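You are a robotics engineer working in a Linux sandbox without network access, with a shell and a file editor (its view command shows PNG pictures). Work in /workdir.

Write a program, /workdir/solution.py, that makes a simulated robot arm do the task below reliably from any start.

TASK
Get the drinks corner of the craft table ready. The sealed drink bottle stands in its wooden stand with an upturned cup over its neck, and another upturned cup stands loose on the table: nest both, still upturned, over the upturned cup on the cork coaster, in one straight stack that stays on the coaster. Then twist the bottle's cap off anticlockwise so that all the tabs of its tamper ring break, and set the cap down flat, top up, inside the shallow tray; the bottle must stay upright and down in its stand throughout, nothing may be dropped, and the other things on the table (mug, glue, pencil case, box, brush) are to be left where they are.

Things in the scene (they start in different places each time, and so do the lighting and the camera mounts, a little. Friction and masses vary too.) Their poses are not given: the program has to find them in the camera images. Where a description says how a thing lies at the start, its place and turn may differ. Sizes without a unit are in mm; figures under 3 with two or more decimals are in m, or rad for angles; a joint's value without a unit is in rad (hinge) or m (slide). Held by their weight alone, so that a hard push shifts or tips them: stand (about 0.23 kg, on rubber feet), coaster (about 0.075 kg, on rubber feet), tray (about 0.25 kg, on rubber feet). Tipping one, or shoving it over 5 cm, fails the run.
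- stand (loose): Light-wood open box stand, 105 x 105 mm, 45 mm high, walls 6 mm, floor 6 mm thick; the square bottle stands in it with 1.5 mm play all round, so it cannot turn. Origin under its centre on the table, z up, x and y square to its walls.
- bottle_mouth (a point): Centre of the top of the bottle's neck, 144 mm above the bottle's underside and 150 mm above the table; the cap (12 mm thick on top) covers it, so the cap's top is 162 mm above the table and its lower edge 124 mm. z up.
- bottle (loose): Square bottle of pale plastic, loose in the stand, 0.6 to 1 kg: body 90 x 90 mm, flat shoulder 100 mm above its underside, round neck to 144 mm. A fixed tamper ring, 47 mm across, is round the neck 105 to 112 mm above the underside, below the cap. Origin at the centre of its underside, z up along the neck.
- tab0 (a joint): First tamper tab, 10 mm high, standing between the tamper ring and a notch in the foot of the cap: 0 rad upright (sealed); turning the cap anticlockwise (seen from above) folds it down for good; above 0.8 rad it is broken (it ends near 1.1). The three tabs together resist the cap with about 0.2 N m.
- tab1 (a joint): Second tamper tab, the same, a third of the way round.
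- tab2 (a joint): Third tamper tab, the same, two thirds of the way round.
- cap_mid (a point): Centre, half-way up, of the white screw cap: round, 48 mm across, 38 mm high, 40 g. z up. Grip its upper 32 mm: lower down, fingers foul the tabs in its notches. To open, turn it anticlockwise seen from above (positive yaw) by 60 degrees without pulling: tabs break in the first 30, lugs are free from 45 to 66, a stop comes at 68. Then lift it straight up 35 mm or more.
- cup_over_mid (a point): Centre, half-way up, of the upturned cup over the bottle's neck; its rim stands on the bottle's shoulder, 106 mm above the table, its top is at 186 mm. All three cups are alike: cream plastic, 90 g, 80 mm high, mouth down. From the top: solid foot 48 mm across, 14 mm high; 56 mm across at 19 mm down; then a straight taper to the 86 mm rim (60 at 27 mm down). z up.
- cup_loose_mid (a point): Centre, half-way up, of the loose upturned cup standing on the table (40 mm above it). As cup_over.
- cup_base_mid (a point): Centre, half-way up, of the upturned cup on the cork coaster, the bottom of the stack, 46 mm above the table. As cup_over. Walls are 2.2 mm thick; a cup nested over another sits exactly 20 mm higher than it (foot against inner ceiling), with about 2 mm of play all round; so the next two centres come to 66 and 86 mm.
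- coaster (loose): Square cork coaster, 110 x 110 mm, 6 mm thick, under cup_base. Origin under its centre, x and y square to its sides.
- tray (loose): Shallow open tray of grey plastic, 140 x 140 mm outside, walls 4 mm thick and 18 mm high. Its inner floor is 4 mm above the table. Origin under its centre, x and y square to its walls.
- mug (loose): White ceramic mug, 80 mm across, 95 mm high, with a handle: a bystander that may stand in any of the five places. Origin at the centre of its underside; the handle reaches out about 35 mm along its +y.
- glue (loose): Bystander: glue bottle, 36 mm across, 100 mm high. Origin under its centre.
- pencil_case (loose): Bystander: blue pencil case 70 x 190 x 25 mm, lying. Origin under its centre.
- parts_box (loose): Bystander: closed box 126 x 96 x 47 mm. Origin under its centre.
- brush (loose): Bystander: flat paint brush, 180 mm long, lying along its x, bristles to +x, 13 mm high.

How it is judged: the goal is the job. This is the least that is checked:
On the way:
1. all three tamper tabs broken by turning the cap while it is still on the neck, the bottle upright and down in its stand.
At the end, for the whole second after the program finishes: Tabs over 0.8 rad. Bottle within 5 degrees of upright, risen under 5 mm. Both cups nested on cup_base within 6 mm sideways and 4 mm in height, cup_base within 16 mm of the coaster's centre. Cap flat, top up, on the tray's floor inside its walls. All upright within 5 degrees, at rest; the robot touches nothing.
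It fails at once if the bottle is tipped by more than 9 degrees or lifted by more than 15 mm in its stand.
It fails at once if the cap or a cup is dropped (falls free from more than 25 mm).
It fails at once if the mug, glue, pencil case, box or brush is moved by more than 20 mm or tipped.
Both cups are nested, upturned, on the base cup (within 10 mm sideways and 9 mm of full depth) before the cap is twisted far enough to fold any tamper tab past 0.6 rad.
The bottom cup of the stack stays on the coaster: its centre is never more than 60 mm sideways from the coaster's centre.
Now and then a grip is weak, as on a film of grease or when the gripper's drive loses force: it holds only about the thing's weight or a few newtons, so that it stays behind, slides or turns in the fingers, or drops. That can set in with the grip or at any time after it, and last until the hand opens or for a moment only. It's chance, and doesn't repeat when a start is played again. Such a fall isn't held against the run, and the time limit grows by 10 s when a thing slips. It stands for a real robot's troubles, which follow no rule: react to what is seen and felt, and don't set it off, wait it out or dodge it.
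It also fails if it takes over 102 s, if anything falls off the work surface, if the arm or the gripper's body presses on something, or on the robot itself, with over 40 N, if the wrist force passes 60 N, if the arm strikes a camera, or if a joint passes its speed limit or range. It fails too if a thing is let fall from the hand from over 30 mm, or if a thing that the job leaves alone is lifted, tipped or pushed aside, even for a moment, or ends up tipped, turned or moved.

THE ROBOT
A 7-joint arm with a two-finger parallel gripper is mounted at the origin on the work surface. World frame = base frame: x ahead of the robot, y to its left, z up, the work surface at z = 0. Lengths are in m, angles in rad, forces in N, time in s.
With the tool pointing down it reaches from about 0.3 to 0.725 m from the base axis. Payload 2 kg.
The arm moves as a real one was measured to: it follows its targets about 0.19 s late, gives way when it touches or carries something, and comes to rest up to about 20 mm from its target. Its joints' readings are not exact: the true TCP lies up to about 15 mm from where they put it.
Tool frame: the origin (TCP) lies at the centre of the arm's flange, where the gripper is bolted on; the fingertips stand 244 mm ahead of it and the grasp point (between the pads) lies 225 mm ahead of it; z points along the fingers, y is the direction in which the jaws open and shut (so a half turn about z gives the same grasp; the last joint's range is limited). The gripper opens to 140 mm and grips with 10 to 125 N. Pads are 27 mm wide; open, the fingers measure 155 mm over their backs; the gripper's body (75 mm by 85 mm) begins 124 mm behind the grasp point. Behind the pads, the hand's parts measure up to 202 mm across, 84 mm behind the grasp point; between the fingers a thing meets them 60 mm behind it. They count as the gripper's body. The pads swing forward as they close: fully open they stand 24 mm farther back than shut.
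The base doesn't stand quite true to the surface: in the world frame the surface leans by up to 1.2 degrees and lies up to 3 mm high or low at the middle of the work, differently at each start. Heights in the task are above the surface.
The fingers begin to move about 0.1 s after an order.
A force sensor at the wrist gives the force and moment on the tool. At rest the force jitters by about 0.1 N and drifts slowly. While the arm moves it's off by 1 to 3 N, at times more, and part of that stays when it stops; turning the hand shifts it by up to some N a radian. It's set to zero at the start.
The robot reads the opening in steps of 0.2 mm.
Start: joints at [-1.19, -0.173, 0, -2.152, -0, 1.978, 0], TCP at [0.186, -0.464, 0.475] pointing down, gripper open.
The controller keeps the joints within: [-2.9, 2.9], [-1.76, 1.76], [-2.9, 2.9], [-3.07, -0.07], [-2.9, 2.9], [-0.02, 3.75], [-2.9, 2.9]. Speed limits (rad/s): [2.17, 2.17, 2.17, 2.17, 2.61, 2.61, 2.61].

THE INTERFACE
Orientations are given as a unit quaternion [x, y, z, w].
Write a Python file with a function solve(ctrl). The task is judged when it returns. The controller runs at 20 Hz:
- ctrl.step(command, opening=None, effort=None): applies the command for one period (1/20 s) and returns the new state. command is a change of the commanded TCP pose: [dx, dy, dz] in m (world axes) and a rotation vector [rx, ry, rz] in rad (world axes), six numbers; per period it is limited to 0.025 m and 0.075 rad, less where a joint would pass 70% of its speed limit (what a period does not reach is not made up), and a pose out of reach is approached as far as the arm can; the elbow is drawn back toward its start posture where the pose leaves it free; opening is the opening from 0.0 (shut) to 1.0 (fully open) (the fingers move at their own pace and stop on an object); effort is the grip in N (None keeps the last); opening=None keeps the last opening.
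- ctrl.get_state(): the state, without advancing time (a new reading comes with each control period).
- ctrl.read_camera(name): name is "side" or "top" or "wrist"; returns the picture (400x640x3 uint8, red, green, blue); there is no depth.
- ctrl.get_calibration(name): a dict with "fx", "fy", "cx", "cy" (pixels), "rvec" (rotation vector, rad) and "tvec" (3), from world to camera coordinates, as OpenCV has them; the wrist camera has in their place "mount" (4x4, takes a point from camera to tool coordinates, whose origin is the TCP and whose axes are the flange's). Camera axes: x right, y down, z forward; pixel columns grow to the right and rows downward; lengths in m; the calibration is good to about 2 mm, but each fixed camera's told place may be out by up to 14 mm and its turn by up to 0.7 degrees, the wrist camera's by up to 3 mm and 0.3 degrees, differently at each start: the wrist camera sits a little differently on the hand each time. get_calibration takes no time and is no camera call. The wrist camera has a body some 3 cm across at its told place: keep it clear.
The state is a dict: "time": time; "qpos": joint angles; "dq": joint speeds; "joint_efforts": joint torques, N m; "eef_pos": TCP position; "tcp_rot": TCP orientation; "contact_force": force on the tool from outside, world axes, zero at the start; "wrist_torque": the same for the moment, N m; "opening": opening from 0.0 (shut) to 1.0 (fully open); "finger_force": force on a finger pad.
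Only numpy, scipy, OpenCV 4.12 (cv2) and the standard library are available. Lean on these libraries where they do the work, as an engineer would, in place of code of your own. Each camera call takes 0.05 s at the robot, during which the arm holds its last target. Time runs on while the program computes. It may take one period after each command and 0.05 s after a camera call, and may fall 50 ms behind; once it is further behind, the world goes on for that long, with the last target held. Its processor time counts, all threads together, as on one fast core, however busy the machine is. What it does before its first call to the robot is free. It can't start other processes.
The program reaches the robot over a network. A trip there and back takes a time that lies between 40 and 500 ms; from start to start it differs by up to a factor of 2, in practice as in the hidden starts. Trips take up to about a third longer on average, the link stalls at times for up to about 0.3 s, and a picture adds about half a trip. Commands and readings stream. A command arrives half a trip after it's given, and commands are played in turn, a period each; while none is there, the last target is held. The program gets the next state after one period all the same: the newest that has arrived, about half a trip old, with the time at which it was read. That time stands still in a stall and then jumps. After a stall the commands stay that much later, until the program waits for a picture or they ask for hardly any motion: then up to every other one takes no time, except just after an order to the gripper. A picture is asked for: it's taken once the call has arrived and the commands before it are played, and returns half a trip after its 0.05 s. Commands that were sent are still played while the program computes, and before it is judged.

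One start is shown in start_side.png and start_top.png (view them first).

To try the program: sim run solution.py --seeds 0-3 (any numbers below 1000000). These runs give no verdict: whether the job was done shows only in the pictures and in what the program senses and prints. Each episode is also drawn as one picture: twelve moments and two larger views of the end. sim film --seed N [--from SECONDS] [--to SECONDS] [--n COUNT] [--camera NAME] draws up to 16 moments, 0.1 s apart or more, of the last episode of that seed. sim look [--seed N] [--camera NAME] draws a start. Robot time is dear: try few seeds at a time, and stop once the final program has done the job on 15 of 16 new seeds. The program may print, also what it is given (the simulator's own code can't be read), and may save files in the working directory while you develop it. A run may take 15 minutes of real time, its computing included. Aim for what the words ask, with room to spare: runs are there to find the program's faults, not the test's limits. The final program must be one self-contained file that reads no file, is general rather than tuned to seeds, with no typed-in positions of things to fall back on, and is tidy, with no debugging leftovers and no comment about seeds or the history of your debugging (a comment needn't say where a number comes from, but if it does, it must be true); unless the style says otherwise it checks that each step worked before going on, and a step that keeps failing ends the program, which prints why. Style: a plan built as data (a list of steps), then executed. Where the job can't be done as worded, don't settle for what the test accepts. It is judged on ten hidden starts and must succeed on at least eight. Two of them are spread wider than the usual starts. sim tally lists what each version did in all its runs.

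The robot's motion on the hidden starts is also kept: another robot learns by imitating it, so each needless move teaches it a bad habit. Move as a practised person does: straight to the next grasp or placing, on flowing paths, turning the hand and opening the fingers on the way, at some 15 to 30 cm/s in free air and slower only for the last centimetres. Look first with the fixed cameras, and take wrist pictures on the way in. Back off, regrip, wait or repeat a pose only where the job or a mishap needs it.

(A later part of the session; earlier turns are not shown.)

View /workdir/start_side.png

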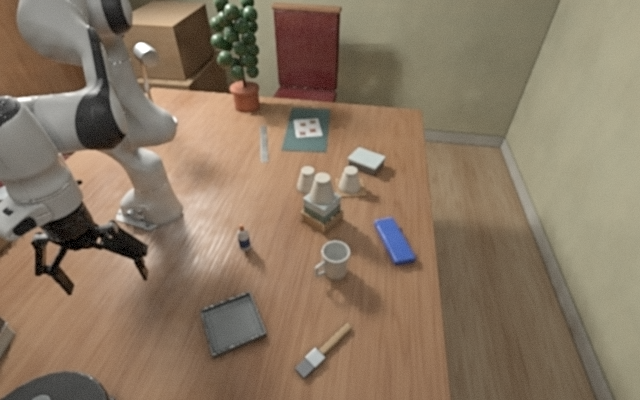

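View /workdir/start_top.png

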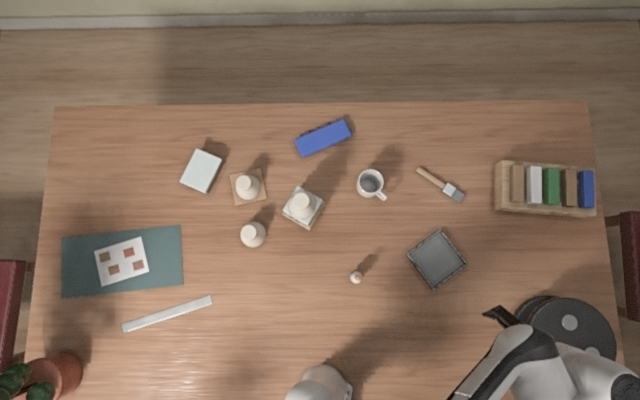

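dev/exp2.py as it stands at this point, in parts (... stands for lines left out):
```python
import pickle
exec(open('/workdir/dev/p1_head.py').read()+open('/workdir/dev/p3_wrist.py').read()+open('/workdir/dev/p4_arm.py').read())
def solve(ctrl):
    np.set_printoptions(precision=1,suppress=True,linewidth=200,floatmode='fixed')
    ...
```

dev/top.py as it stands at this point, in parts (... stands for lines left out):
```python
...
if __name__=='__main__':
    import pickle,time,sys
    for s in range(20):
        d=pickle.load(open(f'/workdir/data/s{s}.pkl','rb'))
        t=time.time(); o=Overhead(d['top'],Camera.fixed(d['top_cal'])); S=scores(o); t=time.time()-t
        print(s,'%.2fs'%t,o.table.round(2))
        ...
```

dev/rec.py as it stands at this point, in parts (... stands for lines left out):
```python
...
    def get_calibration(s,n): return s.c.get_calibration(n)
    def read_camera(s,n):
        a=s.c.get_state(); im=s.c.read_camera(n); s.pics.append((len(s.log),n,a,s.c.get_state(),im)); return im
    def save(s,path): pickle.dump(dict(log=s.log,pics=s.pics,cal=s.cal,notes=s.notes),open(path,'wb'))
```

```bash
cd /workdir; cat > dev/p1_head.py <<'E'
"""Nest two cups on the coaster's cup, then uncap the bottle and set the cap in the tray.

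The top camera gives the layout, a wrist picture on the way in gives each grasp and
placing its last millimetres, and touch ends each placing. The job is the list PLAN.
Units are m, rad, N and s. A thing's position is the centre of its top face.
"""
from collections import Counter, deque
from dataclasses import dataclass, field
from typing import Callable

import cv2
import numpy as np
from scipy.spatial import ConvexHull
from scipy.spatial.transform import Rotation

cv2.setNumThreads(1)

UP = np.array([0.0, 0.0, 1.0])
LEVEL = np.array([1.0, 1.0, 0.0])

# The things. A profile lists the circles of a round thing: (radius, depth below its top).
CUP_HEIGHT, CAP_HEIGHT, NEST_RISE = 0.080, 0.038, 0.020
CUP_PROFILE = ((0.024, 0.0), (0.028, 0.019), (0.043, CUP_HEIGHT))
CAP_PROFILE = ((0.024, 0.0), (0.024, CAP_HEIGHT))
BOTTLE_SIDE, COASTER_SIDE, TRAY_SIDE = 0.090, 0.110, 0.140
COASTER_TOP, SHOULDER_TOP, NECK_TOP, CAP_TOP = 0.006, 0.106, 0.150, 0.162
TRAY_FLOOR, TRAY_TOP, MUG_TOP, GLUE_TOP = 0.004, 0.018, 0.095, 0.100

# The hand. Cups and cap are all gripped where they are 48 mm across.
FULL_GAP, OPEN_GAP, GRIP_GAP = 0.140, 0.082, 0.048
PAD_HALF_WIDTH, PAD_THICKNESS = 0.0135, 0.0075


class Failure(Exception):
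    """A step did not work; the message says why."""


def unit(vector):
    return vector / np.maximum(np.linalg.norm(vector, axis=-1, keepdims=True), 1e-12)


def level_distance(a, b):
    return np.linalg.norm((a - b)[..., :2], axis=-1)


def heading(yaw):
    return np.array([np.cos(yaw), np.sin(yaw), 0.0])


def wrapped(angle):
    return (angle + np.pi) % (2 * np.pi) - np.pi


def fingertip_reach(gap):
    """Flange-to-fingertip distance: the pads swing on an arc, from 244 mm shut to 220 mm open."""
    return 0.1441 + np.sqrt(0.1 ** 2 - (gap / 2 - 0.0049) ** 2)


GRIP_REACH = fingertip_reach(GRIP_GAP)


# ---------------------------------------------------------------- geometry

@dataclass
class Pose:
    """Where a thing is: the centre of its top face and the turn of its axes."""
    top: np.ndarray
    turn: Rotation = field(default_factory=Rotation.identity)

    @property
    def axis(self):
        return self.turn.apply(UP)

    def carry(self, points):
        return points @ self.turn.as_matrix().T + self.top

    def raised(self, height):
        return Pose(self.top + height * self.axis, self.turn)

    def nudged(self, change):
        return Pose(self.top + change[:3], Rotation.from_rotvec(change[3:]) * self.turn)


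@dataclass
class Camera:
    """Pinhole camera; `axes` and `place` give its pose in the frame the points are in."""
    focal: np.ndarray
    centre: np.ndarray
    axes: np.ndarray
    place: np.ndarray

    @classmethod
    def from_calibration(cls, cal):
        """A fixed camera comes in the world frame, the wrist camera in the tool frame."""
        lens = np.array([cal["fx"], cal["fy"]]), np.array([cal["cx"], cal["cy"]])
        if "mount" in cal:
            mount = np.asarray(cal["mount"], float)
            return cls(*lens, mount[:3, :3], mount[:3, 3])
        axes = Rotation.from_rotvec(np.ravel(cal["rvec"])).as_matrix().T
        return cls(*lens, axes, -axes @ np.ravel(cal["tvec"]))

    def moved(self, turn, shift):
        return Camera(self.focal, self.centre, turn.as_matrix() @ self.axes, turn.apply(self.place) + shift)

    def project(self, points):
        local = (points - self.place) @ self.axes
        return local[..., :2] / local[..., 2:] * self.focal + self.centre


def circle(radius, count):
    """Points of a circle and their outward normals, in the plane z = 0."""
    angle = np.arange(count) * 2 * np.pi / count
    normals = np.column_stack([np.cos(angle), np.sin(angle), np.zeros(count)])
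    return radius * normals, normals


def square(side, yaw, along):
    """Points of a square, at the fractions `along` (-1 to 1) of each side, and their normals."""
    angle = yaw + np.repeat(np.arange(4), len(along)) * np.pi / 2
    normals = np.column_stack([np.cos(angle), np.sin(angle), np.zeros(len(angle))])
    return side / 2 * (normals + np.tile(along, 4)[:, None] * np.cross(UP, normals)), normals


def rings(profile):
    """Points on the circles of a round thing."""
    return np.vstack([circle(radius, 72)[0] - depth * UP for radius, depth in profile])

E
cat > dev/p2_top.py <<'E'

# ---------------------------------------------------------------- layout from the top camera

def between(cue, low, high, softness):
    return np.clip(np.minimum(cue - low, high - cue) / softness + 1, 0, 1)


class Overhead:
    """The top picture as maps over the table, for any chosen height.

    Three cues, all zero on bare table: brightness, paleness (1 for grey and white) and
    greenness, which tells cork from wood. The last two hardly change in shadow.
    """
    CELL, MARGIN = 0.003, 40
    CORNER, SHAPE = np.array([0.15, -0.60, 0.0]), (240, 400)

    def __init__(self, image, camera):
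        self.camera = camera
        red, green, blue = cv2.split(np.log(cv2.GaussianBlur(image.astype(np.float32), (0, 0), 0.7) + 4))
        self.cues = cv2.merge([(red + green + blue) / 3, blue - red,
                               cv2.GaussianBlur(green - (red + blue) / 2, (0, 0), 0.8)])
        table = np.array([np.median(cue[20:-30:3, 50:-50:3]) for cue in self.maps(0.0)])
        self.cues = ((self.cues - table) / (1, -table[1], 0.04)).astype(np.float32)
        self.unclaimed = np.ones(self.SHAPE, np.float32)

    def points(self, cells, height):
        return self.CORNER + np.insert(np.multiply(cells, self.CELL), 2, height, axis=-1)

    def maps(self, height):
        cells = np.float32([[0, 0], [0, 100], [100, 0], [100, 100]])
        pixels = self.camera.project(self.points(cells[:, ::-1], height)).astype(np.float32)
        return cv2.split(cv2.warpPerspective(self.cues, cv2.getPerspectiveTransform(pixels, cells),
                                             self.SHAPE[::-1], borderMode=cv2.BORDER_REPLICATE))

    def edge(self, cue, shape, full, gap=0.005):
        """For each cell: the share of the shape, centred there, where `cue` steps up inward by `full`."""
        padded = np.pad(cue, self.MARGIN, "edge")

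        def at(offset):
            row, column = np.rint(offset[:2] / self.CELL).astype(int) + self.MARGIN
            return padded[row:row + self.SHAPE[0], column:column + self.SHAPE[1]]
        steps = [np.clip(at(point - gap * out) - at(point + gap * out), -full, full)
                 for point, out in zip(*shape)]
        return np.maximum(sum(steps) / (full * len(steps)), 0)

    def square_edge(self, cue, side, full, gap=0.007):
        """As `edge`, for a square at its best turn; returns the scores and the turns."""
        yaws = np.arange(15) * np.pi / 30
        scores = np.array([self.edge(cue, square(side, yaw, [-0.8, -0.6, 0.6, 0.8]), full, gap)
                           for yaw in yaws])
        return scores.max(axis=0), yaws[scores.argmax(axis=0)]

    def filled(self, cue, radius):
        size = 2 * int(radius / self.CELL) + 1
        disc = cv2.getStructuringElement(cv2.MORPH_ELLIPSE, (size, size)).astype(np.float32)
        return cv2.filter2D(cue, -1, disc / disc.sum())

    def cup_foot(self, height):
        bright, pale, _ = self.maps(height)
        cream = between(pale, 0.45, 0.85, 0.2) * between(bright, 0.1, 2, 0.2)
        score = (1 + self.edge(bright, circle(0.024, 16), 0.08, 0.004)) / 2 * self.filled(cream, 0.018)
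        return cv2.dilate(score, np.ones((3, 3)))

    def claim(self, name, score, room, least=0.3):
        """The best unclaimed cell; later claims keep `room` away from it."""
        score = cv2.GaussianBlur(score, (0, 0), 1) * self.unclaimed
        row, column = map(int, np.unravel_index(score.argmax(), score.shape))
        if score[row, column] < least:
            raise Failure(f"the top camera does not show the {name}")
        cv2.circle(self.unclaimed, (column, row), int(room / self.CELL), 0, -1)
        return row, column

    def find_things(self):
        """Poses of the things that matter, good to some centimetres."""
        found = {}

        bright, pale, _ = self.maps(0.012)
        score, yaws = self.square_edge(pale, TRAY_SIDE, 0.5)
        grey = between(pale, 0.75, 1.25, 0.2) * between(bright, -1, 0.3, 0.2)
        cell = self.claim("tray", score * self.filled(grey, 0.06), 0.085)
        found["tray"] = Pose(self.points(cell, TRAY_TOP), Rotation.from_rotvec(yaws[cell] * UP))

        bright, pale, _ = self.maps(MUG_TOP)
        lip = self.edge(pale, circle(0.040, 16), 0.3) + self.edge(-bright, circle(0.031, 16), 0.15)
        cell = self.claim("mug", lip / 2 * self.filled(between(pale, 0.75, 1.25, 0.2), 0.03), 0.06)
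        found["mug"] = Pose(self.points(cell, MUG_TOP))

        score, yaws = self.square_edge(between(self.maps(SHOULDER_TOP)[1], 0.7, 1.4, 0.35), BOTTLE_SIDE, 0.5)
        cell = self.claim("bottle", score * self.cup_foot(SHOULDER_TOP + CUP_HEIGHT), 0.08)
        for name, height in (("bottle", SHOULDER_TOP), ("neck", NECK_TOP), ("cap", CAP_TOP),
                             ("cup_over", SHOULDER_TOP + CUP_HEIGHT)):
            found[name] = Pose(self.points(cell, height), Rotation.from_rotvec(yaws[cell] * UP))

        # Of the two other cups, the coaster's has a square of cork with a dark line round it.
        bright, pale, green = self.maps(COASTER_TOP / 2)
        score = self.edge(pale, circle(0.043, 16), 0.15) * self.cup_foot(CUP_HEIGHT + COASTER_TOP / 2)
        line = cv2.morphologyEx(bright + pale, cv2.MORPH_BLACKHAT, np.ones((5, 5)))
        cork = cv2.dilate(self.square_edge(green, COASTER_SIDE, 0.35)[0]
                          + self.square_edge(line, COASTER_SIDE + 0.012, 0.08, 0.005)[0], np.ones((5, 5)))
        loose, base = sorted((self.claim("cups", score, 0.07) for _ in range(2)), key=lambda cell: cork[cell])
        found["cup_loose"] = Pose(self.points(loose, CUP_HEIGHT))
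        found["stack"] = Pose(self.points(base, COASTER_TOP + CUP_HEIGHT))

        pale = self.maps(0.06)[1]
        body = self.edge(pale, circle(0.018, 16), 0.3, 0.007)
        nozzle = self.edge(-self.maps(0.09)[2], circle(0.008, 8), 0.6, 0.006)
        alone = self.filled(between(pale, -1, 0.4, 0.2), 0.035)
        found["glue"] = Pose(self.points(self.claim("glue", (body + nozzle) / 2 * alone, 0.03, 0.2), GLUE_TOP))
        return found

    def bare_spots(self, room):
        """Points of the table with nothing within `room` of them."""
        _, pale, green = self.maps(0.0)
        bare = (pale < 0.4) & (np.abs(green) < 0.6)
        clearance = cv2.distanceTransform(bare.astype(np.uint8), cv2.DIST_L2, 5) * self.CELL
        return self.points(3 * np.argwhere(clearance[::3, ::3] > room), 0.0)

E
python3 - <<'E'
s=open('/workdir/dev/p3_wrist.py').read()
a=s.index('@dataclass\nclass Pose'); b=s.index('def inset')
s=s[:a].rstrip()+'\n# An outline is a function of (camera, pose) that gives edge points and their tangents,\n# both in the thing\'s own frame.\n\n'+s[b:]
a=s.index('def round_outline'); b=s.index('def pad_outline')
s=s[:a]+'''def round_outline(profile):
    """Outline of a round thing: its silhouette, and its top edge where that stands clear."""
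    points = rings(profile)
    tangents = unit(np.cross(UP, points))
    on_top = points[:, 2] == 0

    def outline(camera, pose):
        pixels = camera.project(pose.carry(points))
        depth = inset(pixels, pixels)
        keep = (depth < 0.2) | (on_top & (depth > 3))
        return points[keep], tangents[keep]
    return outline


cup_outline, cap_outline = round_outline(CUP_PROFILE), round_outline(CAP_PROFILE)


def capped_bottle_outline(camera, pose):
    """The cap's top edge, faint against the bottle, together with the bottle's shoulder."""
    cap, tangents = cap_outline(camera, pose)
    on_top = cap[:, 2] == 0
    shoulder, normals = square(BOTTLE_SIDE, 0, np.linspace(-0.9, 0.9, 18))
    shoulder += (SHOULDER_TOP - CAP_TOP) * UP
    clear = inset(camera.project(pose.carry(shoulder)), camera.project(pose.carry(cap))) < -3
    return (np.vstack([cap[on_top], shoulder[clear]]),
            np.vstack([tangents[on_top], np.cross(UP, normals[clear])]))


def tray_outline(camera, pose):
    points, normals = square(TRAY_SIDE, 0, np.linspace(-0.9, 0.9, 24))
    return points, np.cross(UP, normals)


'''+s[b:]
s=s.replace("""    tip, face, half = fingertip_reach(FULL_GAP), FULL_GAP / 2, PAD_HALF_WIDTH
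""","""    tip, half = fingertip_reach(FULL_GAP), PAD_HALF_WIDTH
    face, back = FULL_GAP / 2, FULL_GAP / 2 + PAD_THICKNESS
""").replace("face + 0.0075","back")
s=s.replace("""        contrast = np.linalg.norm(self.sample(pixels + 2 * normals) - self.sample(pixels - 2 * normals), axis=2)
""","""        contrast = self.contrast(pixels, 2 * normals)
""").replace("0.15 * len(points)","0.25 * len(points)")
s=s.replace("""            contrast = np.linalg.norm(self.sample(probes + 0.75 * normals[:, None])
                                      - self.sample(probes - 0.75 * normals[:, None]), axis=2)
""","""            contrast = self.contrast(probes, 0.75 * normals[:, None])
""")
a=s.index('    def sample'); b=s.index('    def trace')
s=s[:a]+'''    def contrast(self, pixels, across):
        """Difference in colour between the two sides of each pixel."""
        one, other = (cv2.remap(self.colour, (pixels + side).astype(np.float32), None, cv2.INTER_LINEAR,
                                borderMode=cv2.BORDER_REPLICATE) for side in (across, -across))
        return np.linalg.norm(one - other, axis=2)

'''+s[b:]
s=s.replace("return pose, np.mean((np.abs(miss - slopes @ change) < 1) & (strength > 5))","on_edge = (np.abs(miss - slopes @ change) < 1) & (strength > 5)\n        return pose, on_edge.sum() / max(len(on_edge), 40)")
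s=s.replace("""        pose and the share of the outline in view that found an edge.""","""        pose and its quality: the share of the outline in view that found an edge.""")
s=s.replace("camera.moved(back.as_matrix(), ","camera.moved(back, ").replace("[0.003] * 3 + [0.003] * 3","[0.003] * 6")
s=s.replace("""    if quality < 0.5:
        return camera
""","""    if quality < 0.5:
        print("The pads do not show clearly; the wrist camera is used as told.")
        return camera
""")
open('/workdir/dev/p3_wrist.py','w').write(s)

s=open('/workdir/dev/p4_arm.py').read()
s=s[:s.index('# Approximate model')]+'''# Approximate model of the arm's compliance, friction and sag, used for feed-forward.
JOINT_STIFFNESS = np.diag([40.0, 30, 50, 25, 35, 25, 10])
TOOL_STIFFNESS = np.diag([750.0, 750, 750, 15, 15, 15])
JOINT_DAMPING = np.diag([3.0, 5.5, 3, 6, 5.5, 2.6, 1.6])
TOOL_DAMPING = np.diag([65.0, 65, 65, 1.6, 1.6, 1.6])
JOINT_FRICTION = np.array([1.0, 0.8, 0.9, 1.1, 0.6, 0.48, 0.48])
LOAD_FRICTION = np.array([0, 0.017, 0, 0, 0, 0, 0])  # further friction per unit of joint torque
SAG_FORCE = 4.6
ELBOW_RETURN = 0.04  # how hard the controller draws the elbow back, per period
EVEN_LAG = 0.1  # the lag that is left, alike in all directions, so that paths keep their shape

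EASING = np.hanning(11)[1:-1] / np.hanning(11).sum()
TURN_SPEED = 0.9
BUMP_FORCE = 22.0


'''+s[s.index('def jacobian'):s.index('class Arm')]+'''class Arm:
    """Steers the point midway between the fingertips along smooth paths.

    A setting is the row (x, y, z, yaw, up axis). The `aim` runs along straight legs; the
    `goal` is its moving average, which rounds corners, starts and stops. The target sent
    is the goal, plus a lead that overcomes the joints' friction, plus a learnt trim.
    """

    def __init__(self, ctrl):
        self.ctrl = ctrl
        self.state = ctrl.get_state()
        self.aim = self.goal = self.expected = np.r_[self.point, self.yaw, UP]
        self.aims = deque([self.aim] * len(EASING), maxlen=len(EASING))
        self.in_flight = deque([self.goal] * 6, maxlen=6)
        self.sent = self.wanted = self.state["eef_pos"], self.turn
        self.sliding = np.zeros(7)
        self.trim = np.zeros(6)
        self.loads = deque([self.load], maxlen=5)
        self.order = None, None

    @property
    def turn(self):
        return Rotation.from_quat(self.state["tcp_rot"])

    @property
    def point(self):
        return self.state["eef_pos"] + self.turn.apply(GRIP_REACH * UP)

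    @property
    def yaw(self):
        x, y, _ = self.turn.apply([1, 0, 0])
        return np.arctan2(y, x)

    @property
    def gap(self):
        return self.state["opening"] * FULL_GAP

    @property
    def load(self):
        """Upward force on the tool, and moment about the vertical."""
        return np.array([self.state["contact_force"][2], self.state["wrist_torque"][2]])

    def steady_load(self):
        return np.mean(self.loads, axis=0)

    def fingers(self, gap, effort=None):
        """Order for the gripper, sent with the next period's command."""
        self.order = gap / FULL_GAP, effort

    def _expect(self):
        """Advance a lag model of where the readings should be by now; returns its velocity."""
        self.in_flight.append(self.goal)
        change = 0.4 * (self.in_flight[0] - self.expected)
        self.expected = self.expected + change
        return change[:3] / PERIOD

    def _learn_trim(self, velocity):
        """Integrate the error across the path, and only in motion: along the path it is
        mostly lag, and at rest it is stiction, against which the trim would wind up."""
        speed, along = np.linalg.norm(velocity), unit(velocity)
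        shift = self.expected[:3] - self.point
        shift -= along * (shift @ along)
        tilt = (pointing_down(self.yaw, self.goal[4:]) * self.turn.inv()).as_rotvec()
        gain = 0.5 * PERIOD * min(1, speed / 0.03) / (1 + (speed / 0.2) ** 2)
        self.trim += gain * np.r_[np.clip(shift, -0.005, 0.005), np.clip(tilt[:2], -0.03, 0.03), 0]

    def _lead(self, place, turn):
        """How far the target must lead the flange's wanted pose for the arm to be there."""
        joints = self.state["qpos"]
        jac = jacobian(joints)
        inverse = np.linalg.pinv(jac)
        motion = inverse @ np.r_[place - self.wanted[0], (turn * self.wanted[1].inv()).as_rotvec()]
        motion -= ELBOW_RETURN * joints[2] * (np.eye(7) - inverse @ jac)[:, 2]
        self.wanted = place, turn
        self.sliding = np.clip(self.sliding + motion / 0.0015, -1, 1)
        stiffness = JOINT_STIFFNESS + jac.T @ TOOL_STIFFNESS @ jac
        damping = JOINT_DAMPING + jac.T @ TOOL_DAMPING @ jac - EVEN_LAG * stiffness
        friction = JOINT_FRICTION + LOAD_FRICTION * np.abs(self.state["joint_efforts"])
        torque = friction * self.sliding + damping @ np.clip(motion / PERIOD, -1.5, 1.5) + SAG_FORCE * jac[2]
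        return jac @ np.linalg.solve(stiffness, torque)

    def tick(self):
        """One control period."""
        self.aims.append(self.aim)
        self.goal = EASING @ np.array(self.aims)
        self._learn_trim(self._expect())
        turn = pointing_down(self.goal[3], self.goal[4:])
        lead = self._lead(self.goal[:3] - turn.apply(GRIP_REACH * UP), turn)
        turn = Rotation.from_rotvec(self.trim[3:]) * turn
        place = self.goal[:3] + self.trim[:3] - turn.apply(GRIP_REACH * UP) + lead[:3]
        turn = Rotation.from_rotvec(lead[3:]) * turn
        shift, spin = place - self.sent[0], (turn * self.sent[1].inv()).as_rotvec()
        shift *= 0.024 / max(0.024, np.linalg.norm(shift))
        spin *= 0.070 / max(0.070, np.linalg.norm(spin))
        self.sent = self.sent[0] + shift, Rotation.from_rotvec(spin) * self.sent[1]
        self.state = self.ctrl.step(np.r_[shift, spin], *self.order)
        self.order = None, None
        self.loads.append(self.load)

    def follow(self, legs, yaw=None, axis=None, until=None):
        """Run through `legs`, pairs of (point, speed), turning to `yaw` and `axis` on the way.
        Returns True, still moving, as soon as `until()` holds."""
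        points = np.array([self.aim[:3]] + [point for point, _ in legs])
        first = self.aim[3:]
        last = np.r_[first[0] if yaw is None else yaw, first[1:] if axis is None else axis]
        spans = np.linalg.norm(np.diff(points, axis=0), axis=1) / [speed for _, speed in legs] + 1e-4
        spans *= max(1, abs(last[0] - first[0]) / TURN_SPEED / spans.sum())
        times = np.r_[0, np.cumsum(spans)]
        knots = np.hstack([points, first + np.outer(times / times[-1], last - first)])
        for moment in np.arange(1, np.ceil(times[-1] / PERIOD) + len(EASING) - 1) * PERIOD:
            self.aim = np.array([np.interp(moment, times, column) for column in knots.T])
            self.tick()
            if until and until():
                return True
            if np.linalg.norm(self.state["contact_force"]) > BUMP_FORCE:
                self.halt(self.point + 0.01 * unit(self.state["contact_force"]))
                self.wait(0.6)
                raise Failure("the hand bumped into something")
        return False

    def halt(self, point=None):
        """Stop at once, at `point` or else where the commands have got to."""
        self.aim = self.goal = self.goal if point is None else np.r_[point, self.goal[3:]]
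        self.aims.extend([self.aim] * len(EASING))

    def wait(self, seconds, until=None):
        """Hold the aim for at most `seconds`. Returns True as soon as `until()` holds."""
        for _ in range(round(seconds / PERIOD)):
            self.tick()
            if until and until():
                return True
        return False

    def settle(self, tolerance, seconds):
        """Let the arm catch up with its aim. A gross miss goes into the trim: it comes
        from commands that were cut short at a limit of speed or reach."""
        def arrived():
            return np.linalg.norm(self.point - self.aim[:3]) < tolerance
        if arrived() or self.wait(seconds, arrived):
            return
        miss = self.aim[:3] - self.point
        if np.linalg.norm(miss) > 0.008 and not self.wait(0.4, arrived):
            self.trim[:3] += np.clip(self.aim[:3] - self.point, -0.03, 0.03)
            self.wait(0.6, arrived)

    def picture(self, name):
        """A picture, and the flange's pose at about the time it was taken."""
        before = self.state
        image = self.ctrl.read_camera(name)
        self.state = after = self.ctrl.get_state()
        for _ in range(round((after["time"] - before["time"]) / PERIOD)):
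            self._expect()
        weights = np.array([0.15, 0.85])
        return image, Pose(weights @ [before["eef_pos"], after["eef_pos"]],
                           Rotation.from_quat([before["tcp_rot"], after["tcp_rot"]]).mean(weights))

'''
open('/workdir/dev/p4_arm.py','w').write(s)
E
cat > dev/p5_job.py <<'E'

# ---------------------------------------------------------------- the scene and ways through it

CRUISE, RISE, NEAR, CREEP = 0.25, 0.18, 0.13, 0.03
RADIUS = {"tray": 0.095, "mug": 0.07, "glue": 0.02, "bottle": 0.064, "neck": 0.024, "cap": 0.024,
          "cup_over": 0.043, "cup_loose": 0.043, "stack": 0.043}
# The open hand as discs: (radius, how far the disc hangs below the fingertips).
HAND_DISCS = ((OPEN_GAP / 2 + 0.01, 0.0), (OPEN_GAP / 2 + 0.04, -0.055))


class Scene:
    """Where the things are, in the frame of the arm's own readings."""

    def __init__(self, overhead):
        self.things = overhead.find_things()
        self.spots = overhead.bare_spots(0.07)
        self.surveyed = {name: pose.top for name, pose in self.things.items()}
        self.fixes = []
        self.lean = Rotation.identity()

    def error_at(self, point):
        """What to add to a surveyed point, judging by the things seen from close by."""
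        if not self.fixes:
            return np.zeros(3)
        places, errors = np.array(self.fixes).transpose(1, 0, 2)
        return np.average(errors, axis=0, weights=1 / (level_distance(places, point) ** 2 + 0.03 ** 2))

    def note(self, name, pose):
        """Record a sighting. The first one also gives the table's lean."""
        if not self.fixes:
            self.lean = Rotation.from_rotvec(np.cross(UP, pose.axis))
            self.things = {other: Pose(old.top, self.lean * old.turn) for other, old in self.things.items()}
        self.things[name] = pose
        if name in self.surveyed:
            self.fixes.append((pose.top, pose.top - self.surveyed.pop(name)))
            for other, top in self.surveyed.items():
                self.things[other] = Pose(top + self.error_at(top), self.things[other].turn)

    def table_under(self, point):
        return Pose(np.r_[point[:2], self.error_at(point)[2]], self.lean)

    def free_spot(self, point):
        """The nearest place on the table where a thing can be put down and picked up again."""
        spots = self.spots + self.error_at(point)
        cost = level_distance(spots, point) + (np.abs(level_distance(spots, 0) - 0.53) > 0.17)
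        for name, pose in self.things.items():
            cost += level_distance(spots, pose.top) < RADIUS[name] + 0.07
        return self.table_under(spots[cost.argmin()] if len(spots) else point)

    def clear_yaw(self, point, present, bias=0.0):
        """A turn of the hand that is easy to get to and keeps the fingers at `point` clear."""
        yaws = np.arctan2(point[1], point[0]) + bias + np.linspace(-1.6, 1.6, 65)
        cost = 0.8 * np.abs(yaws - present) + 0.6 * (yaws - yaws.mean()) ** 2
        for name, pose in self.things.items():
            x, y, height = pose.top - point
            if np.hypot(x, y) < 0.03:
                continue
            for half_span, hang in HAND_DISCS:
                if height + hang > -0.012:
                    along = np.abs(x * np.cos(yaws) + y * np.sin(yaws)) - 0.02
                    across = np.abs(y * np.cos(yaws) - x * np.sin(yaws)) - half_span
                    room = np.hypot(np.maximum(along, 0), np.maximum(across, 0)) - RADIUS[name]
                    cost += 100 * np.maximum(0.025 - room, 0)
        return yaws[cost.argmin()]

    def route(self, start, end, discs, rise=0.0):
        """Legs from `start` to `end` or just above it: a string pulled taut over all that
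        the `discs` would otherwise meet, after going straight up by at least `rise`."""
        length, forward = level_distance(start, end), unit((end - start) * LEVEL)
        marks = [(0, start[2] + rise), (length, end[2]), (-1e-4, -1), (length + 1e-4, -1)]
        for name, pose in self.things.items():
            along = (pose.top - start) @ forward
            aside = level_distance(pose.top, start + along * forward)
            for radius, hang in discs:
                chord = np.sqrt(max((RADIUS[name] + radius + 0.015) ** 2 - aside ** 2, 0))
                if chord > 0 and -chord < along < length + chord:
                    marks += [(np.clip(along + side, 0, length), pose.top[2] + hang + 0.025)
                              for side in (-chord, chord)]
        corners = sorted(marks[index] for index in ConvexHull(marks).vertices if marks[index][1] > -1)
        points = [start] + [start * LEVEL + distance * forward + height * UP for distance, height in corners]
        return [(b, CRUISE if level_distance(a, b) > 0.01 else RISE) for a, b in zip(points, points[1:])]


# ---------------------------------------------------------------- the job

@dataclass(frozen=True)
class Kind:
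    """A kind of thing to be carried; the fingertips go `depth` below its top."""
    profile: tuple
    outline: Callable
    height: float
    depth: float
    effort: float

    @property
    def hang(self):
        return self.height - self.depth

    @property
    def discs(self):
        return HAND_DISCS + ((self.profile[-1][0], self.hang),)


CUP = Kind(CUP_PROFILE, cup_outline, CUP_HEIGHT, depth=0.0095, effort=40)
CAP = Kind(CAP_PROFILE, cap_outline, CAP_HEIGHT, depth=0.024, effort=60)
KINDS = {"cup_loose": CUP, "cup_over": CUP, "cap": CAP}

GOOD_FIT = 0.55
TOUCH_FORCE, LOCKED_FORCE = 3.0, 4.0
TAB_TORQUE, STOP_TORQUE = 0.1, 0.6
CAP_TURN, TAB_TURN = np.radians(59), np.radians(24)
FURTHER_TURN = np.radians(18)  # less than the range of turns over which the lugs are free


class Job:
    """The steps of the plan. Each checks its own result and raises Failure if that is wrong."""

    def __init__(self, ctrl):
        self.ctrl, self.arm = ctrl, Arm(ctrl)
        self.scene = self.wrist = None
        self.held = None  # name of the thing in the hand
        self.source = None  # its pose when it was gripped
        self.free_load = None  # the wrist's reading just before that
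        self.missing = {}  # things lost sight of, and where to look for them
        self.placed = set()
        self.turn_left = CAP_TURN

    # ---- seeing and feeling

    def look(self):
        """A wrist picture with the fingers masked, and the pose of the point between their tips."""
        gap_before = self.arm.gap
        image, flange = self.arm.picture("wrist")
        view = View(image, self.wrist.moved(flange.turn, flange.top))
        inner, outer = sorted((gap_before / 2, self.arm.gap / 2))
        tip = fingertip_reach(2 * inner)
        pad = (inner, outer + PAD_THICKNESS), (tip - 0.07, tip)
        link = (inner + 0.005, outer + 0.04), (tip - 0.12, tip - 0.06)
        for side in (1, -1):
            for ys, zs in (pad, link):
                view.hide(flange.carry(np.array([(x, side * y, z) for x in (-PAD_HALF_WIDTH, PAD_HALF_WIDTH)
                                                 for y in ys for z in zs])))
        return view, Pose(flange.raised(GRIP_REACH).top, flange.turn * Rotation.from_euler("x", np.pi))

    def sight(self, view, outline, guess, radius):
        """The pose of a thing within `radius` of the guess, or None if it does not show."""
        pose = view.search(outline, guess, radius, max(0.002, radius / 70))
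        if radius > 0.07:
            pose = view.search(outline, pose, 0.02)
        lean = 0.003 if self.scene.fixes else 0.03
        pose, quality = view.fit(outline, pose, [0.01, 0.01, 0.012, lean, lean, 0.08])
        return pose if quality > GOOD_FIT and abs(pose.top[2] - guess.top[2]) < 0.035 else None

    def on_bottle(self, pose):
        return level_distance(pose.top, self.scene.things["neck"].top) < 0.025

    def outline_of(self, name):
        capped = name == "cap" and self.on_bottle(self.scene.things[name])
        return capped_bottle_outline if capped else KINDS[name].outline

    def empty(self):
        return self.arm.gap < GRIP_GAP - 0.008

    def weak(self):
        return self.empty() or self.arm.state["finger_force"] < 0.45 * KINDS[self.held].effort

    def arrived(self, name, view):
        """Whether the picture shows the thing where it belongs; if so, that is recorded."""
        things = self.scene.things
        if name == "cap":
            tray = things["tray"]
            pose = self.sight(view, cap_outline, tray.raised(TRAY_FLOOR + CAP_HEIGHT - TRAY_TOP), 0.06)
            if pose is None or np.abs(tray.turn.inv().apply(pose.top - tray.top)[:2]).max() > 0.044:
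                return False
            things["cap"] = pose
        else:
            wanted = things["stack"].raised(NEST_RISE)
            pose = self.sight(view, cup_outline, wanted, 0.012)
            if pose is None or abs(pose.top[2] - wanted.top[2]) > NEST_RISE / 2:
                return False
            things["stack"] = pose
            things.pop(name, None)
        self.placed.add(name)
        return True

    # ---- mishaps

    def let_go(self, pose=None):
        """Open the hand. The thing is left at `pose`, or else has to be looked for."""
        name, self.held = self.held, None
        self.arm.fingers(OPEN_GAP)
        self.scene.things[name] = pose or self.source
        if pose is None:
            self.missing[name] = self.arm.point

    def save_slipping(self):
        """The grip has gone weak: get the thing down by the shortest way before it falls."""
        arm, kind = self.arm, KINDS[self.held]
        arm.halt()
        start, home = arm.aim[:3], self.source.raised(-kind.depth).top
        off_neck = self.held == "cap" and self.on_bottle(self.source) and start[2] > home[2] + 0.022
        if level_distance(start, home) < 0.012 and not off_neck:
            rest, legs = self.source, [(home, NEAR)]
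        else:
            rest = self.scene.free_spot(start).raised(kind.height)
            end = rest.raised(-kind.depth).top
            legs = self.scene.route(start, end + 0.03 * UP, kind.discs)
            legs += [(end + 0.01 * UP, RISE), (end - 0.01 * UP, CREEP)]

        def down():
            return arm.load[0] - self.free_load[0] > TOUCH_FORCE

        def over():
            return self.empty() or down() or not self.weak()
        if self.empty() or arm.follow(legs, until=over) or arm.wait(0.25, over):
            arm.halt(np.r_[arm.goal[:2], arm.point[2]] if down() else None)
        if not self.weak():
            raise Failure("the grip went weak for a moment")
        if self.empty():
            self.let_go(rest if rest is self.source else None)
            raise Failure("it slipped out of the fingers")
        self.let_go(rest)
        raise Failure("the grip went weak, so it was put down")

    def find(self, name):
        """Look from high up for a thing that is not where it was expected."""
        arm, scene, kind = self.arm, self.scene, KINDS[name]
        table = scene.table_under(self.missing[name])
        viewpoint = table.top + 0.05 * heading(arm.aim[3]) + 0.25 * UP
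        viewpoint[:2] *= min(1, 0.70 / level_distance(viewpoint, 0))
        arm.fingers(OPEN_GAP)
        arm.follow(scene.route(arm.aim[:3], viewpoint, HAND_DISCS, rise=0.03))
        arm.settle(0.008, 0.6)
        view, _ = self.look()
        if name not in scene.surveyed and self.arrived(name, view):
            del self.missing[name]
            return
        pose = self.sight(view, self.outline_of(name), scene.things[name], 0.05)
        if pose is None:
            for other, where in scene.things.items():
                if other not in (name, "tray"):
                    height = where.top[2] - table.top[2]
                    view.hide(where.carry(rings([(RADIUS[other], 0), (RADIUS[other], height)])))
            pose = self.sight(view, kind.outline, table.raised(kind.height), 0.22)
        if pose is None:
            raise Failure("it is not to be seen standing upright near where it was lost")
        scene.note(name, pose)
        del self.missing[name]

    # ---- parts of steps

    def carry_to(self, hover, yaw, rise):
        """Carry the held thing to `hover` and take a picture there.
        Returns the view and the offset from the fingertips to the thing's top."""
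        arm, kind = self.arm, KINDS[self.held]

        def in_trouble():
            to_go = level_distance(arm.goal[:3], hover)
            nearly_there = to_go < min(0.08, level_distance(arm.goal[:3], self.source.top))
            return self.empty() or (self.weak() and not nearly_there)
        rise = max(0, self.source.top[2] - kind.depth + rise - arm.aim[2])
        if level_distance(arm.aim[:3], self.source.top) > 0.02:
            rise = 0
        if arm.follow(self.scene.route(arm.aim[:3], hover, kind.discs, rise), yaw, until=in_trouble):
            self.save_slipping()
        arm.settle(0.010, 0.6)
        view, hand = self.look()
        if self.empty():
            self.let_go()
            raise Failure("it slipped out of the fingers")
        as_gripped = hand.raised(kind.depth)
        pose, quality = view.fit(kind.outline, as_gripped, [0.004, 0.004, 0.004, 0.02, 0.02, 0])
        pose = pose if quality > GOOD_FIT else as_gripped
        view.hide(pose.carry(rings(kind.profile)))
        return view, pose.top - hand.top

    def set_down(self, legs, end, axis):
        """Lower the held thing through `legs` until it is felt to rest with the fingertips
        near `end`; let go, and see that it is in its place."""
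        arm, name = self.arm, self.held
        free = arm.steady_load()[0]

        def touching():
            early = arm.point[2] > end[2] + 0.015
            return arm.load[0] - free > (1.6 if early else 1) * TOUCH_FORCE

        legs = legs + [(end + 0.009 * axis, NEAR), (end - 0.022 * axis, CREEP)]
        stopped = arm.follow(legs, axis=axis, until=lambda: self.empty() or touching())
        arm.halt(np.r_[arm.goal[:2], arm.point[2]])
        if not stopped:
            raise Failure("it met nothing to rest on")
        if arm.point[2] > end[2] + 0.012 and not self.empty():
            raise Failure("it met something on the way down")
        self.let_go()
        arm.wait(0.15)
        if not self.arrived(name, self.look()[0]):
            raise Failure("it is not seen in its place")
        del self.missing[name]

    def twist(self):
        """Turn the cap by what is left to turn, keeping count of how far it has come along."""
        arm, start = self.arm, self.arm.yaw
        sealed, torques = self.turn_left > CAP_TURN - TAB_TURN / 2, []

        def turned():
            return wrapped(arm.yaw - start)

        def in_trouble():
            torques.append(self.free_load[1] - arm.load[1])
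            no_bite = sealed and turned() > TAB_TURN and max(torques) < TAB_TORQUE
            return self.weak() or no_bite or torques[-1] > STOP_TORQUE
        if not arm.follow([(arm.aim[:3], CREEP)], arm.aim[3] + self.turn_left, until=in_trouble):
            self.turn_left = 0
            return
        arm.halt()
        if torques[-1] > STOP_TORQUE:
            arm.follow([(arm.aim[:3], CREEP)], arm.aim[3] + wrapped(arm.yaw - arm.aim[3]) - np.radians(12))
            self.turn_left = 0
            return
        # The tabs hold the cap back against a weak grip; past them it may well come along.
        if max(torques) > TAB_TORQUE or not sealed:
            past_tabs = CAP_TURN - self.turn_left + turned() > TAB_TURN
            self.turn_left = max(0, self.turn_left - (wrapped(arm.aim[3] - start) if past_tabs else turned()))
        self.let_go(self.source)
        raise Failure("the fingers slipped on the cap")

    # ---- steps

    def survey(self, _):
        top = Camera.from_calibration(self.ctrl.get_calibration("top"))
        self.scene = Scene(Overhead(self.arm.picture("top")[0], top))
        wrist = Camera.from_calibration(self.ctrl.get_calibration("wrist"))
        self.wrist = calibrate_on_pads(self.arm.picture("wrist")[0], wrist)

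    def grip(self, name):
        arm, scene, kind = self.arm, self.scene, KINDS[name]
        if name in self.missing:
            self.find(name)
            if name in self.placed:
                return
        guess = scene.things[name]
        arm.fingers(OPEN_GAP)
        if level_distance(arm.aim[:3], guess.top) < 0.015 and arm.aim[2] < guess.top[2] + 0.09:
            arm.wait(1.0, lambda: arm.gap > OPEN_GAP - 0.005)
        else:
            bias = -self.turn_left / 2 if name == "cap" else 0
            yaw = scene.clear_yaw(guess.raised(-kind.depth).top, arm.aim[3], bias)
            hover = guess.top + (0.035 if scene.fixes else 0.05) * UP
            arm.follow(scene.route(arm.aim[:3], hover, HAND_DISCS), yaw)
            arm.settle(0.010, 0.6)
        pose = self.sight(self.look()[0], self.outline_of(name), guess, 0.04 if scene.fixes else 0.06)
        if pose is None:
            self.missing[name] = guess.top
            raise Failure("the wrist camera does not show it")
        scene.note(name, pose)

        above = pose.raised(0.012).top
        legs = [(above, NEAR)] if arm.aim[2] > above[2] else []
        arm.follow(legs + [(pose.raised(-kind.depth).top, 0.08)], axis=pose.axis)
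        arm.settle(0.004, 0.4)
        self.free_load = arm.steady_load()
        self.held, self.source = name, scene.things.pop(name)
        arm.fingers(0, kind.effort)
        arm.wait(1.0, lambda: self.empty() or arm.state["finger_force"] > 0.7 * kind.effort)
        if self.weak() or arm.gap > GRIP_GAP + 0.004:
            self.let_go(self.source)
            raise Failure(f"the fingers did not close firmly on it (gap {1000 * arm.gap:.0f} mm)")

    def nest(self, name):
        arm, scene = self.arm, self.scene
        stack = scene.things["stack"]
        yaw = scene.clear_yaw(stack.raised(NEST_RISE - CUP.depth).top, arm.aim[3])
        # The held cup hides what is straight below it, so the picture is taken a little short
        # of the stack, where that shows on the camera's side; the more so if it is still unseen.
        unseen = "stack" in scene.surveyed
        back_x, back_y, _ = self.source.top - stack.top
        aside = heading(yaw + np.clip(wrapped(np.arctan2(back_y, back_x) - yaw), -1.0, 1.0))
        hover = stack.top + (CUP.hang + 0.03) * UP + (0.05 if unseen else 0.025) * aside
        view, offset = self.carry_to(hover, yaw, rise=0.07)
        stack = self.sight(view, cup_outline, stack, 0.035 if unseen else 0.012)
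        if stack is None:
            raise Failure("the wrist camera does not show the stack")
        scene.note("stack", stack)

        entry = stack.raised(CUP_HEIGHT + 0.012).top - offset
        if arm.aim[2] > entry[2] + 0.04:
            entry[2] = arm.aim[2] - 0.02  # held high by a tall neighbour: get clear of it first
        self.set_down([(entry, RISE)], stack.raised(NEST_RISE).top - offset, stack.axis)

    def unscrew(self, _):
        arm = self.arm
        if not self.on_bottle(self.source):
            return
        if self.turn_left:
            self.twist()
        seat, height = arm.aim[:3], arm.point[2]

        def locked():
            return self.free_load[0] - arm.load[0] > LOCKED_FORCE

        def risen():
            return arm.point[2] > height + 0.005
        arm.follow([(seat + 0.035 * arm.aim[4:], CREEP)], until=lambda: self.weak() or locked() or risen())
        if self.weak():
            self.save_slipping()
        if locked() or not risen():
            arm.halt()
            arm.follow([(seat, NEAR)])
            self.turn_left = FURTHER_TURN
            raise Failure("the cap still holds on to the bottle")

    def set_in_tray(self, _):
        scene = self.scene
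        to_fingertips = TRAY_FLOOR - TRAY_TOP + CAP.hang
        end = scene.things["tray"].raised(to_fingertips).top
        view, offset = self.carry_to(end + 0.06 * UP, scene.clear_yaw(end, self.arm.aim[3]), rise=0.065)
        tray = self.sight(view, tray_outline, scene.things["tray"], 0.04)
        if tray is None:
            raise Failure("the wrist camera does not show the tray")
        scene.note("tray", tray)
        self.set_down([], tray.raised(to_fingertips + CAP.depth).top - offset, tray.axis)

    def draw_back(self, _):
        self.arm.follow([(self.arm.aim[:3] + 0.08 * UP, RISE)])
        self.arm.settle(0.010, 0.6)


@dataclass(frozen=True)
class Step:
    title: str
    action: Callable
    thing: str = None


PLAN = [
    Step("look over the table", Job.survey),
    Step("grip the loose cup", Job.grip, "cup_loose"),
    Step("nest the loose cup", Job.nest, "cup_loose"),
    Step("grip the bottle's cup", Job.grip, "cup_over"),
    Step("nest the bottle's cup", Job.nest, "cup_over"),
    Step("grip the cap", Job.grip, "cap"),
    Step("twist the cap off", Job.unscrew, "cap"),
    Step("set the cap in the tray", Job.set_in_tray, "cap"),
    Step("draw back", Job.draw_back),
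]
MOST_FAILURES = 4


def solve(ctrl):
    """Run the plan. A failed step is tried again, from the grip if its thing is out of the hand."""
    job, failures, index = Job(ctrl), Counter(), 0
    while index < len(PLAN):
        step = PLAN[index]
        try:
            if step.thing not in job.placed:
                step.action(job, step.thing)
            index += 1
        except Failure as failure:
            failures[step] += 1
            print(f"{job.arm.state['time']:.1f} s, {step.title}: {failure}.")
            if failures[step] > MOST_FAILURES:
                print(f"Stopping: '{step.title}' failed {failures[step]} times.")
                return
            if step.thing and not job.held:
                index = [other.thing for other in PLAN].index(step.thing)
    print(f"Done after {job.arm.state['time']:.1f} s.")
E
cat > dev/build.sh <<'E'
cd /workdir; cat dev/p1_head.py dev/p2_top.py dev/p3_wrist.py dev/p4_arm.py dev/p5_job.py > solution.py
cat solution.py dev/rec.py dev/hooks.py > dev/dev.py
E
cat > dev/hooks.py <<'E'
_solve=solve; _tick=Arm.tick; _fit=View.fit; _sight=Job.sight; _sd=Job.set_down; _halt=Arm.halt; _ct=Job.carry_to
def tick(self):
    _tick(self); g=self.goal; self.ctrl.notes.append((g[:3],g[3],g[4:],self.expected.copy(),self.trim.copy(),self.sliding.copy(),self.sent))
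Arm.tick=tick
LAST={}
def fit(self,o,p,s):
    r=_fit(self,o,p,s); LAST['fit']=r; pts=o(self.camera,r[0])[0]; uv=self.camera.project(r[0].carry(pts)); LAST['rec'].fits.append((len(LAST['rec'].pics)-1,uv,self.shows(uv[None])[0],r[1])); return r
View.fit=fit
def sight(self,view,o,g,rad):
    r=_sight(self,view,o,g,rad); p,q=LAST['fit']; nm={cup_outline:'cup',cap_outline:'cap'}.get(o,o.__name__[:6])
    print('  #%d %s'%(len(self.ctrl.log),nm),(p.top-g.top)*1e3,'q %.2f n %d'%(q,LAST['rec'].fits[-1][2].sum()),'' if r else 'NONE'); return r
Job.sight=sight
def ct(self,*a,**k):
    v,o=_ct(self,*a,**k); print('  in hand',o*1e3,'q %.2f'%LAST['fit'][1]); return v,o
Job.carry_to=ct
def sd(self,legs,end,axis):
    LAST['end']=end; _sd(self,legs,end,axis)
Job.set_down=sd
def halt(self,p=None):
    if 'end' in LAST: print('  touch',(self.point-LAST.pop('end'))*1e3)
    _halt(self,p)
Arm.halt=halt
WRAP=Rec
def solve(ctrl):
    np.set_printoptions(precision=1,suppress=True,linewidth=200,floatmode='fixed')
    r=LAST['rec']=WRAP(ctrl); r.fits=[]
    try: _solve(r)
    finally: key='%.5f'%r.cal['top']['tvec'][1]; r.save('/workdir/data/new_%s.pkl'%key); print('KEY',key)
E
sed -i 's/notes=s.notes)/notes=s.notes,fits=s.fits)/' dev/rec.py
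python3 - <<'E'
s=open('/workdir/dev/show.py').read()
s=s.replace("for i,n,a,b,im in d['pics']:","for k,(i,n,a,b,im) in enumerate(d['pics']):")
s=s.replace("; ims.append(o)","""; ims.append(o)
        for kk,uv,sh,q in d.get('fits',[]):
            if kk==k:
                for (u,v),s in zip(uv,sh):
                    if s: cv2.circle(o,(int((u-199.5)*2),int((v-109.5)*2)),1,(0,160,0) if q>.55 else (0,0,255),-1)""")
open('/workdir/dev/show.py','w').write(s)
E
bash dev/build.sh; python3 - <<'E'
import pickle
exec(open('/workdir/solution.py').read())
np.set_printoptions(precision=3,suppress=True)
for s in (0,3,14):
    d=pickle.load(open(f'/workdir/data/s{s}.pkl','rb')); sc=Scene(Overhead(d['top'],Camera.from_calibration(d['top_cal'])))
    print(len(sc.spots),sc.things['cup_loose'].top,sc.things['stack'].top); a=sc.things['cup_loose'].top; b=sc.things['stack'].top
    print(sc.free_spot((a+b)/2).top); sc.things.pop('cup_loose'); print(sc.route(a,b+.1*UP,CUP.discs,.07)); print(sc.route(b,b+.1*UP,CUP.discs,0))
E
bash dev/run.sh 14; python3 dev/show.py 14
```

View /workdir/pics/r.png

```text
4637 [ 0.657 -0.09   0.08 ] [0.594 0.276 0.086]
[0.636 0.084 0.   ]
[(array([ 0.657, -0.09 ,  0.15 ]), 0.18), (array([0.611, 0.176, 0.182]), 0.25), (array([0.594, 0.276, 0.186]), 0.25)]
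[(array([0.594, 0.276, 0.186]), 0.18)]
4541 [ 0.462 -0.255  0.08 ] [ 0.522 -0.126  0.086]
[ 0.573 -0.231  0.   ]
[(array([ 0.462, -0.255,  0.15 ]), 0.18), (array([ 0.479, -0.218,  0.182]), 0.25), (array([ 0.522, -0.126,  0.186]), 0.25)]
[(array([ 0.522, -0.126,  0.186]), 0.18)]
3474 [ 0.393 -0.345  0.08 ] [0.393 0.237 0.086]
[ 0.375 -0.042  0.   ]
[(array([ 0.393, -0.345,  0.15 ]), 0.18), (array([ 0.393, -0.159,  0.196]), 0.25), (array([ 0.393, -0.087,  0.196]), 0.25), (array([0.393, 0.237, 0.186]), 0.25)]
[(array([0.393, 0.237, 0.186]), 0.18)]
seed 14: ran (29.57 s, 0.17 s of it while the program computed)
  peaks (forces smoothed over 0.04 s; joint_speed as a share of its limit): {'wrist_N': 9.25, 'joint_speed': 0.42}
  printed:
      #33 cup [ -0.6 -21.8   7.4] q 0.99 n 113 
      in hand [-3.6  0.6  8.6] q 0.85
      #127 cup [ 14.1   3.3 -12.4] q 0.93 n 69 
      touch [0.4 1.4 7.6]
      #160 cup [0.3 2.9 6.4] q 0.83 n 84 
      #194 cup [2.0 3.5 9.3] q 0.73 n 114 
      in hand [ 1.2 -0.1  7.5] q 0.95
      #258 cup [ 2.7 -1.6  1.2] q 0.95 n 61 
      touch [-1.0  0.3 -3.3]
      #296 cup [-4.6  1.6  5.5] q 0.74 n 81 
      #328 capped [-0.7 -0.4  0.3] q 0.78 n 129 
      in hand [-0.2  0.7 23.4] q 0.88
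      #450 tray_o [-1.4 -2.1  1.0] q 0.99 n 70 
      touch [-1.3  0.1  1.2]
      #476 cap [-0.1 -0.5  2.4] q 0.68 n 68 
    Done after 28.1 s.
seed 14 drawn, picture: /workdir/pics/film_42_14.png
1 run
```

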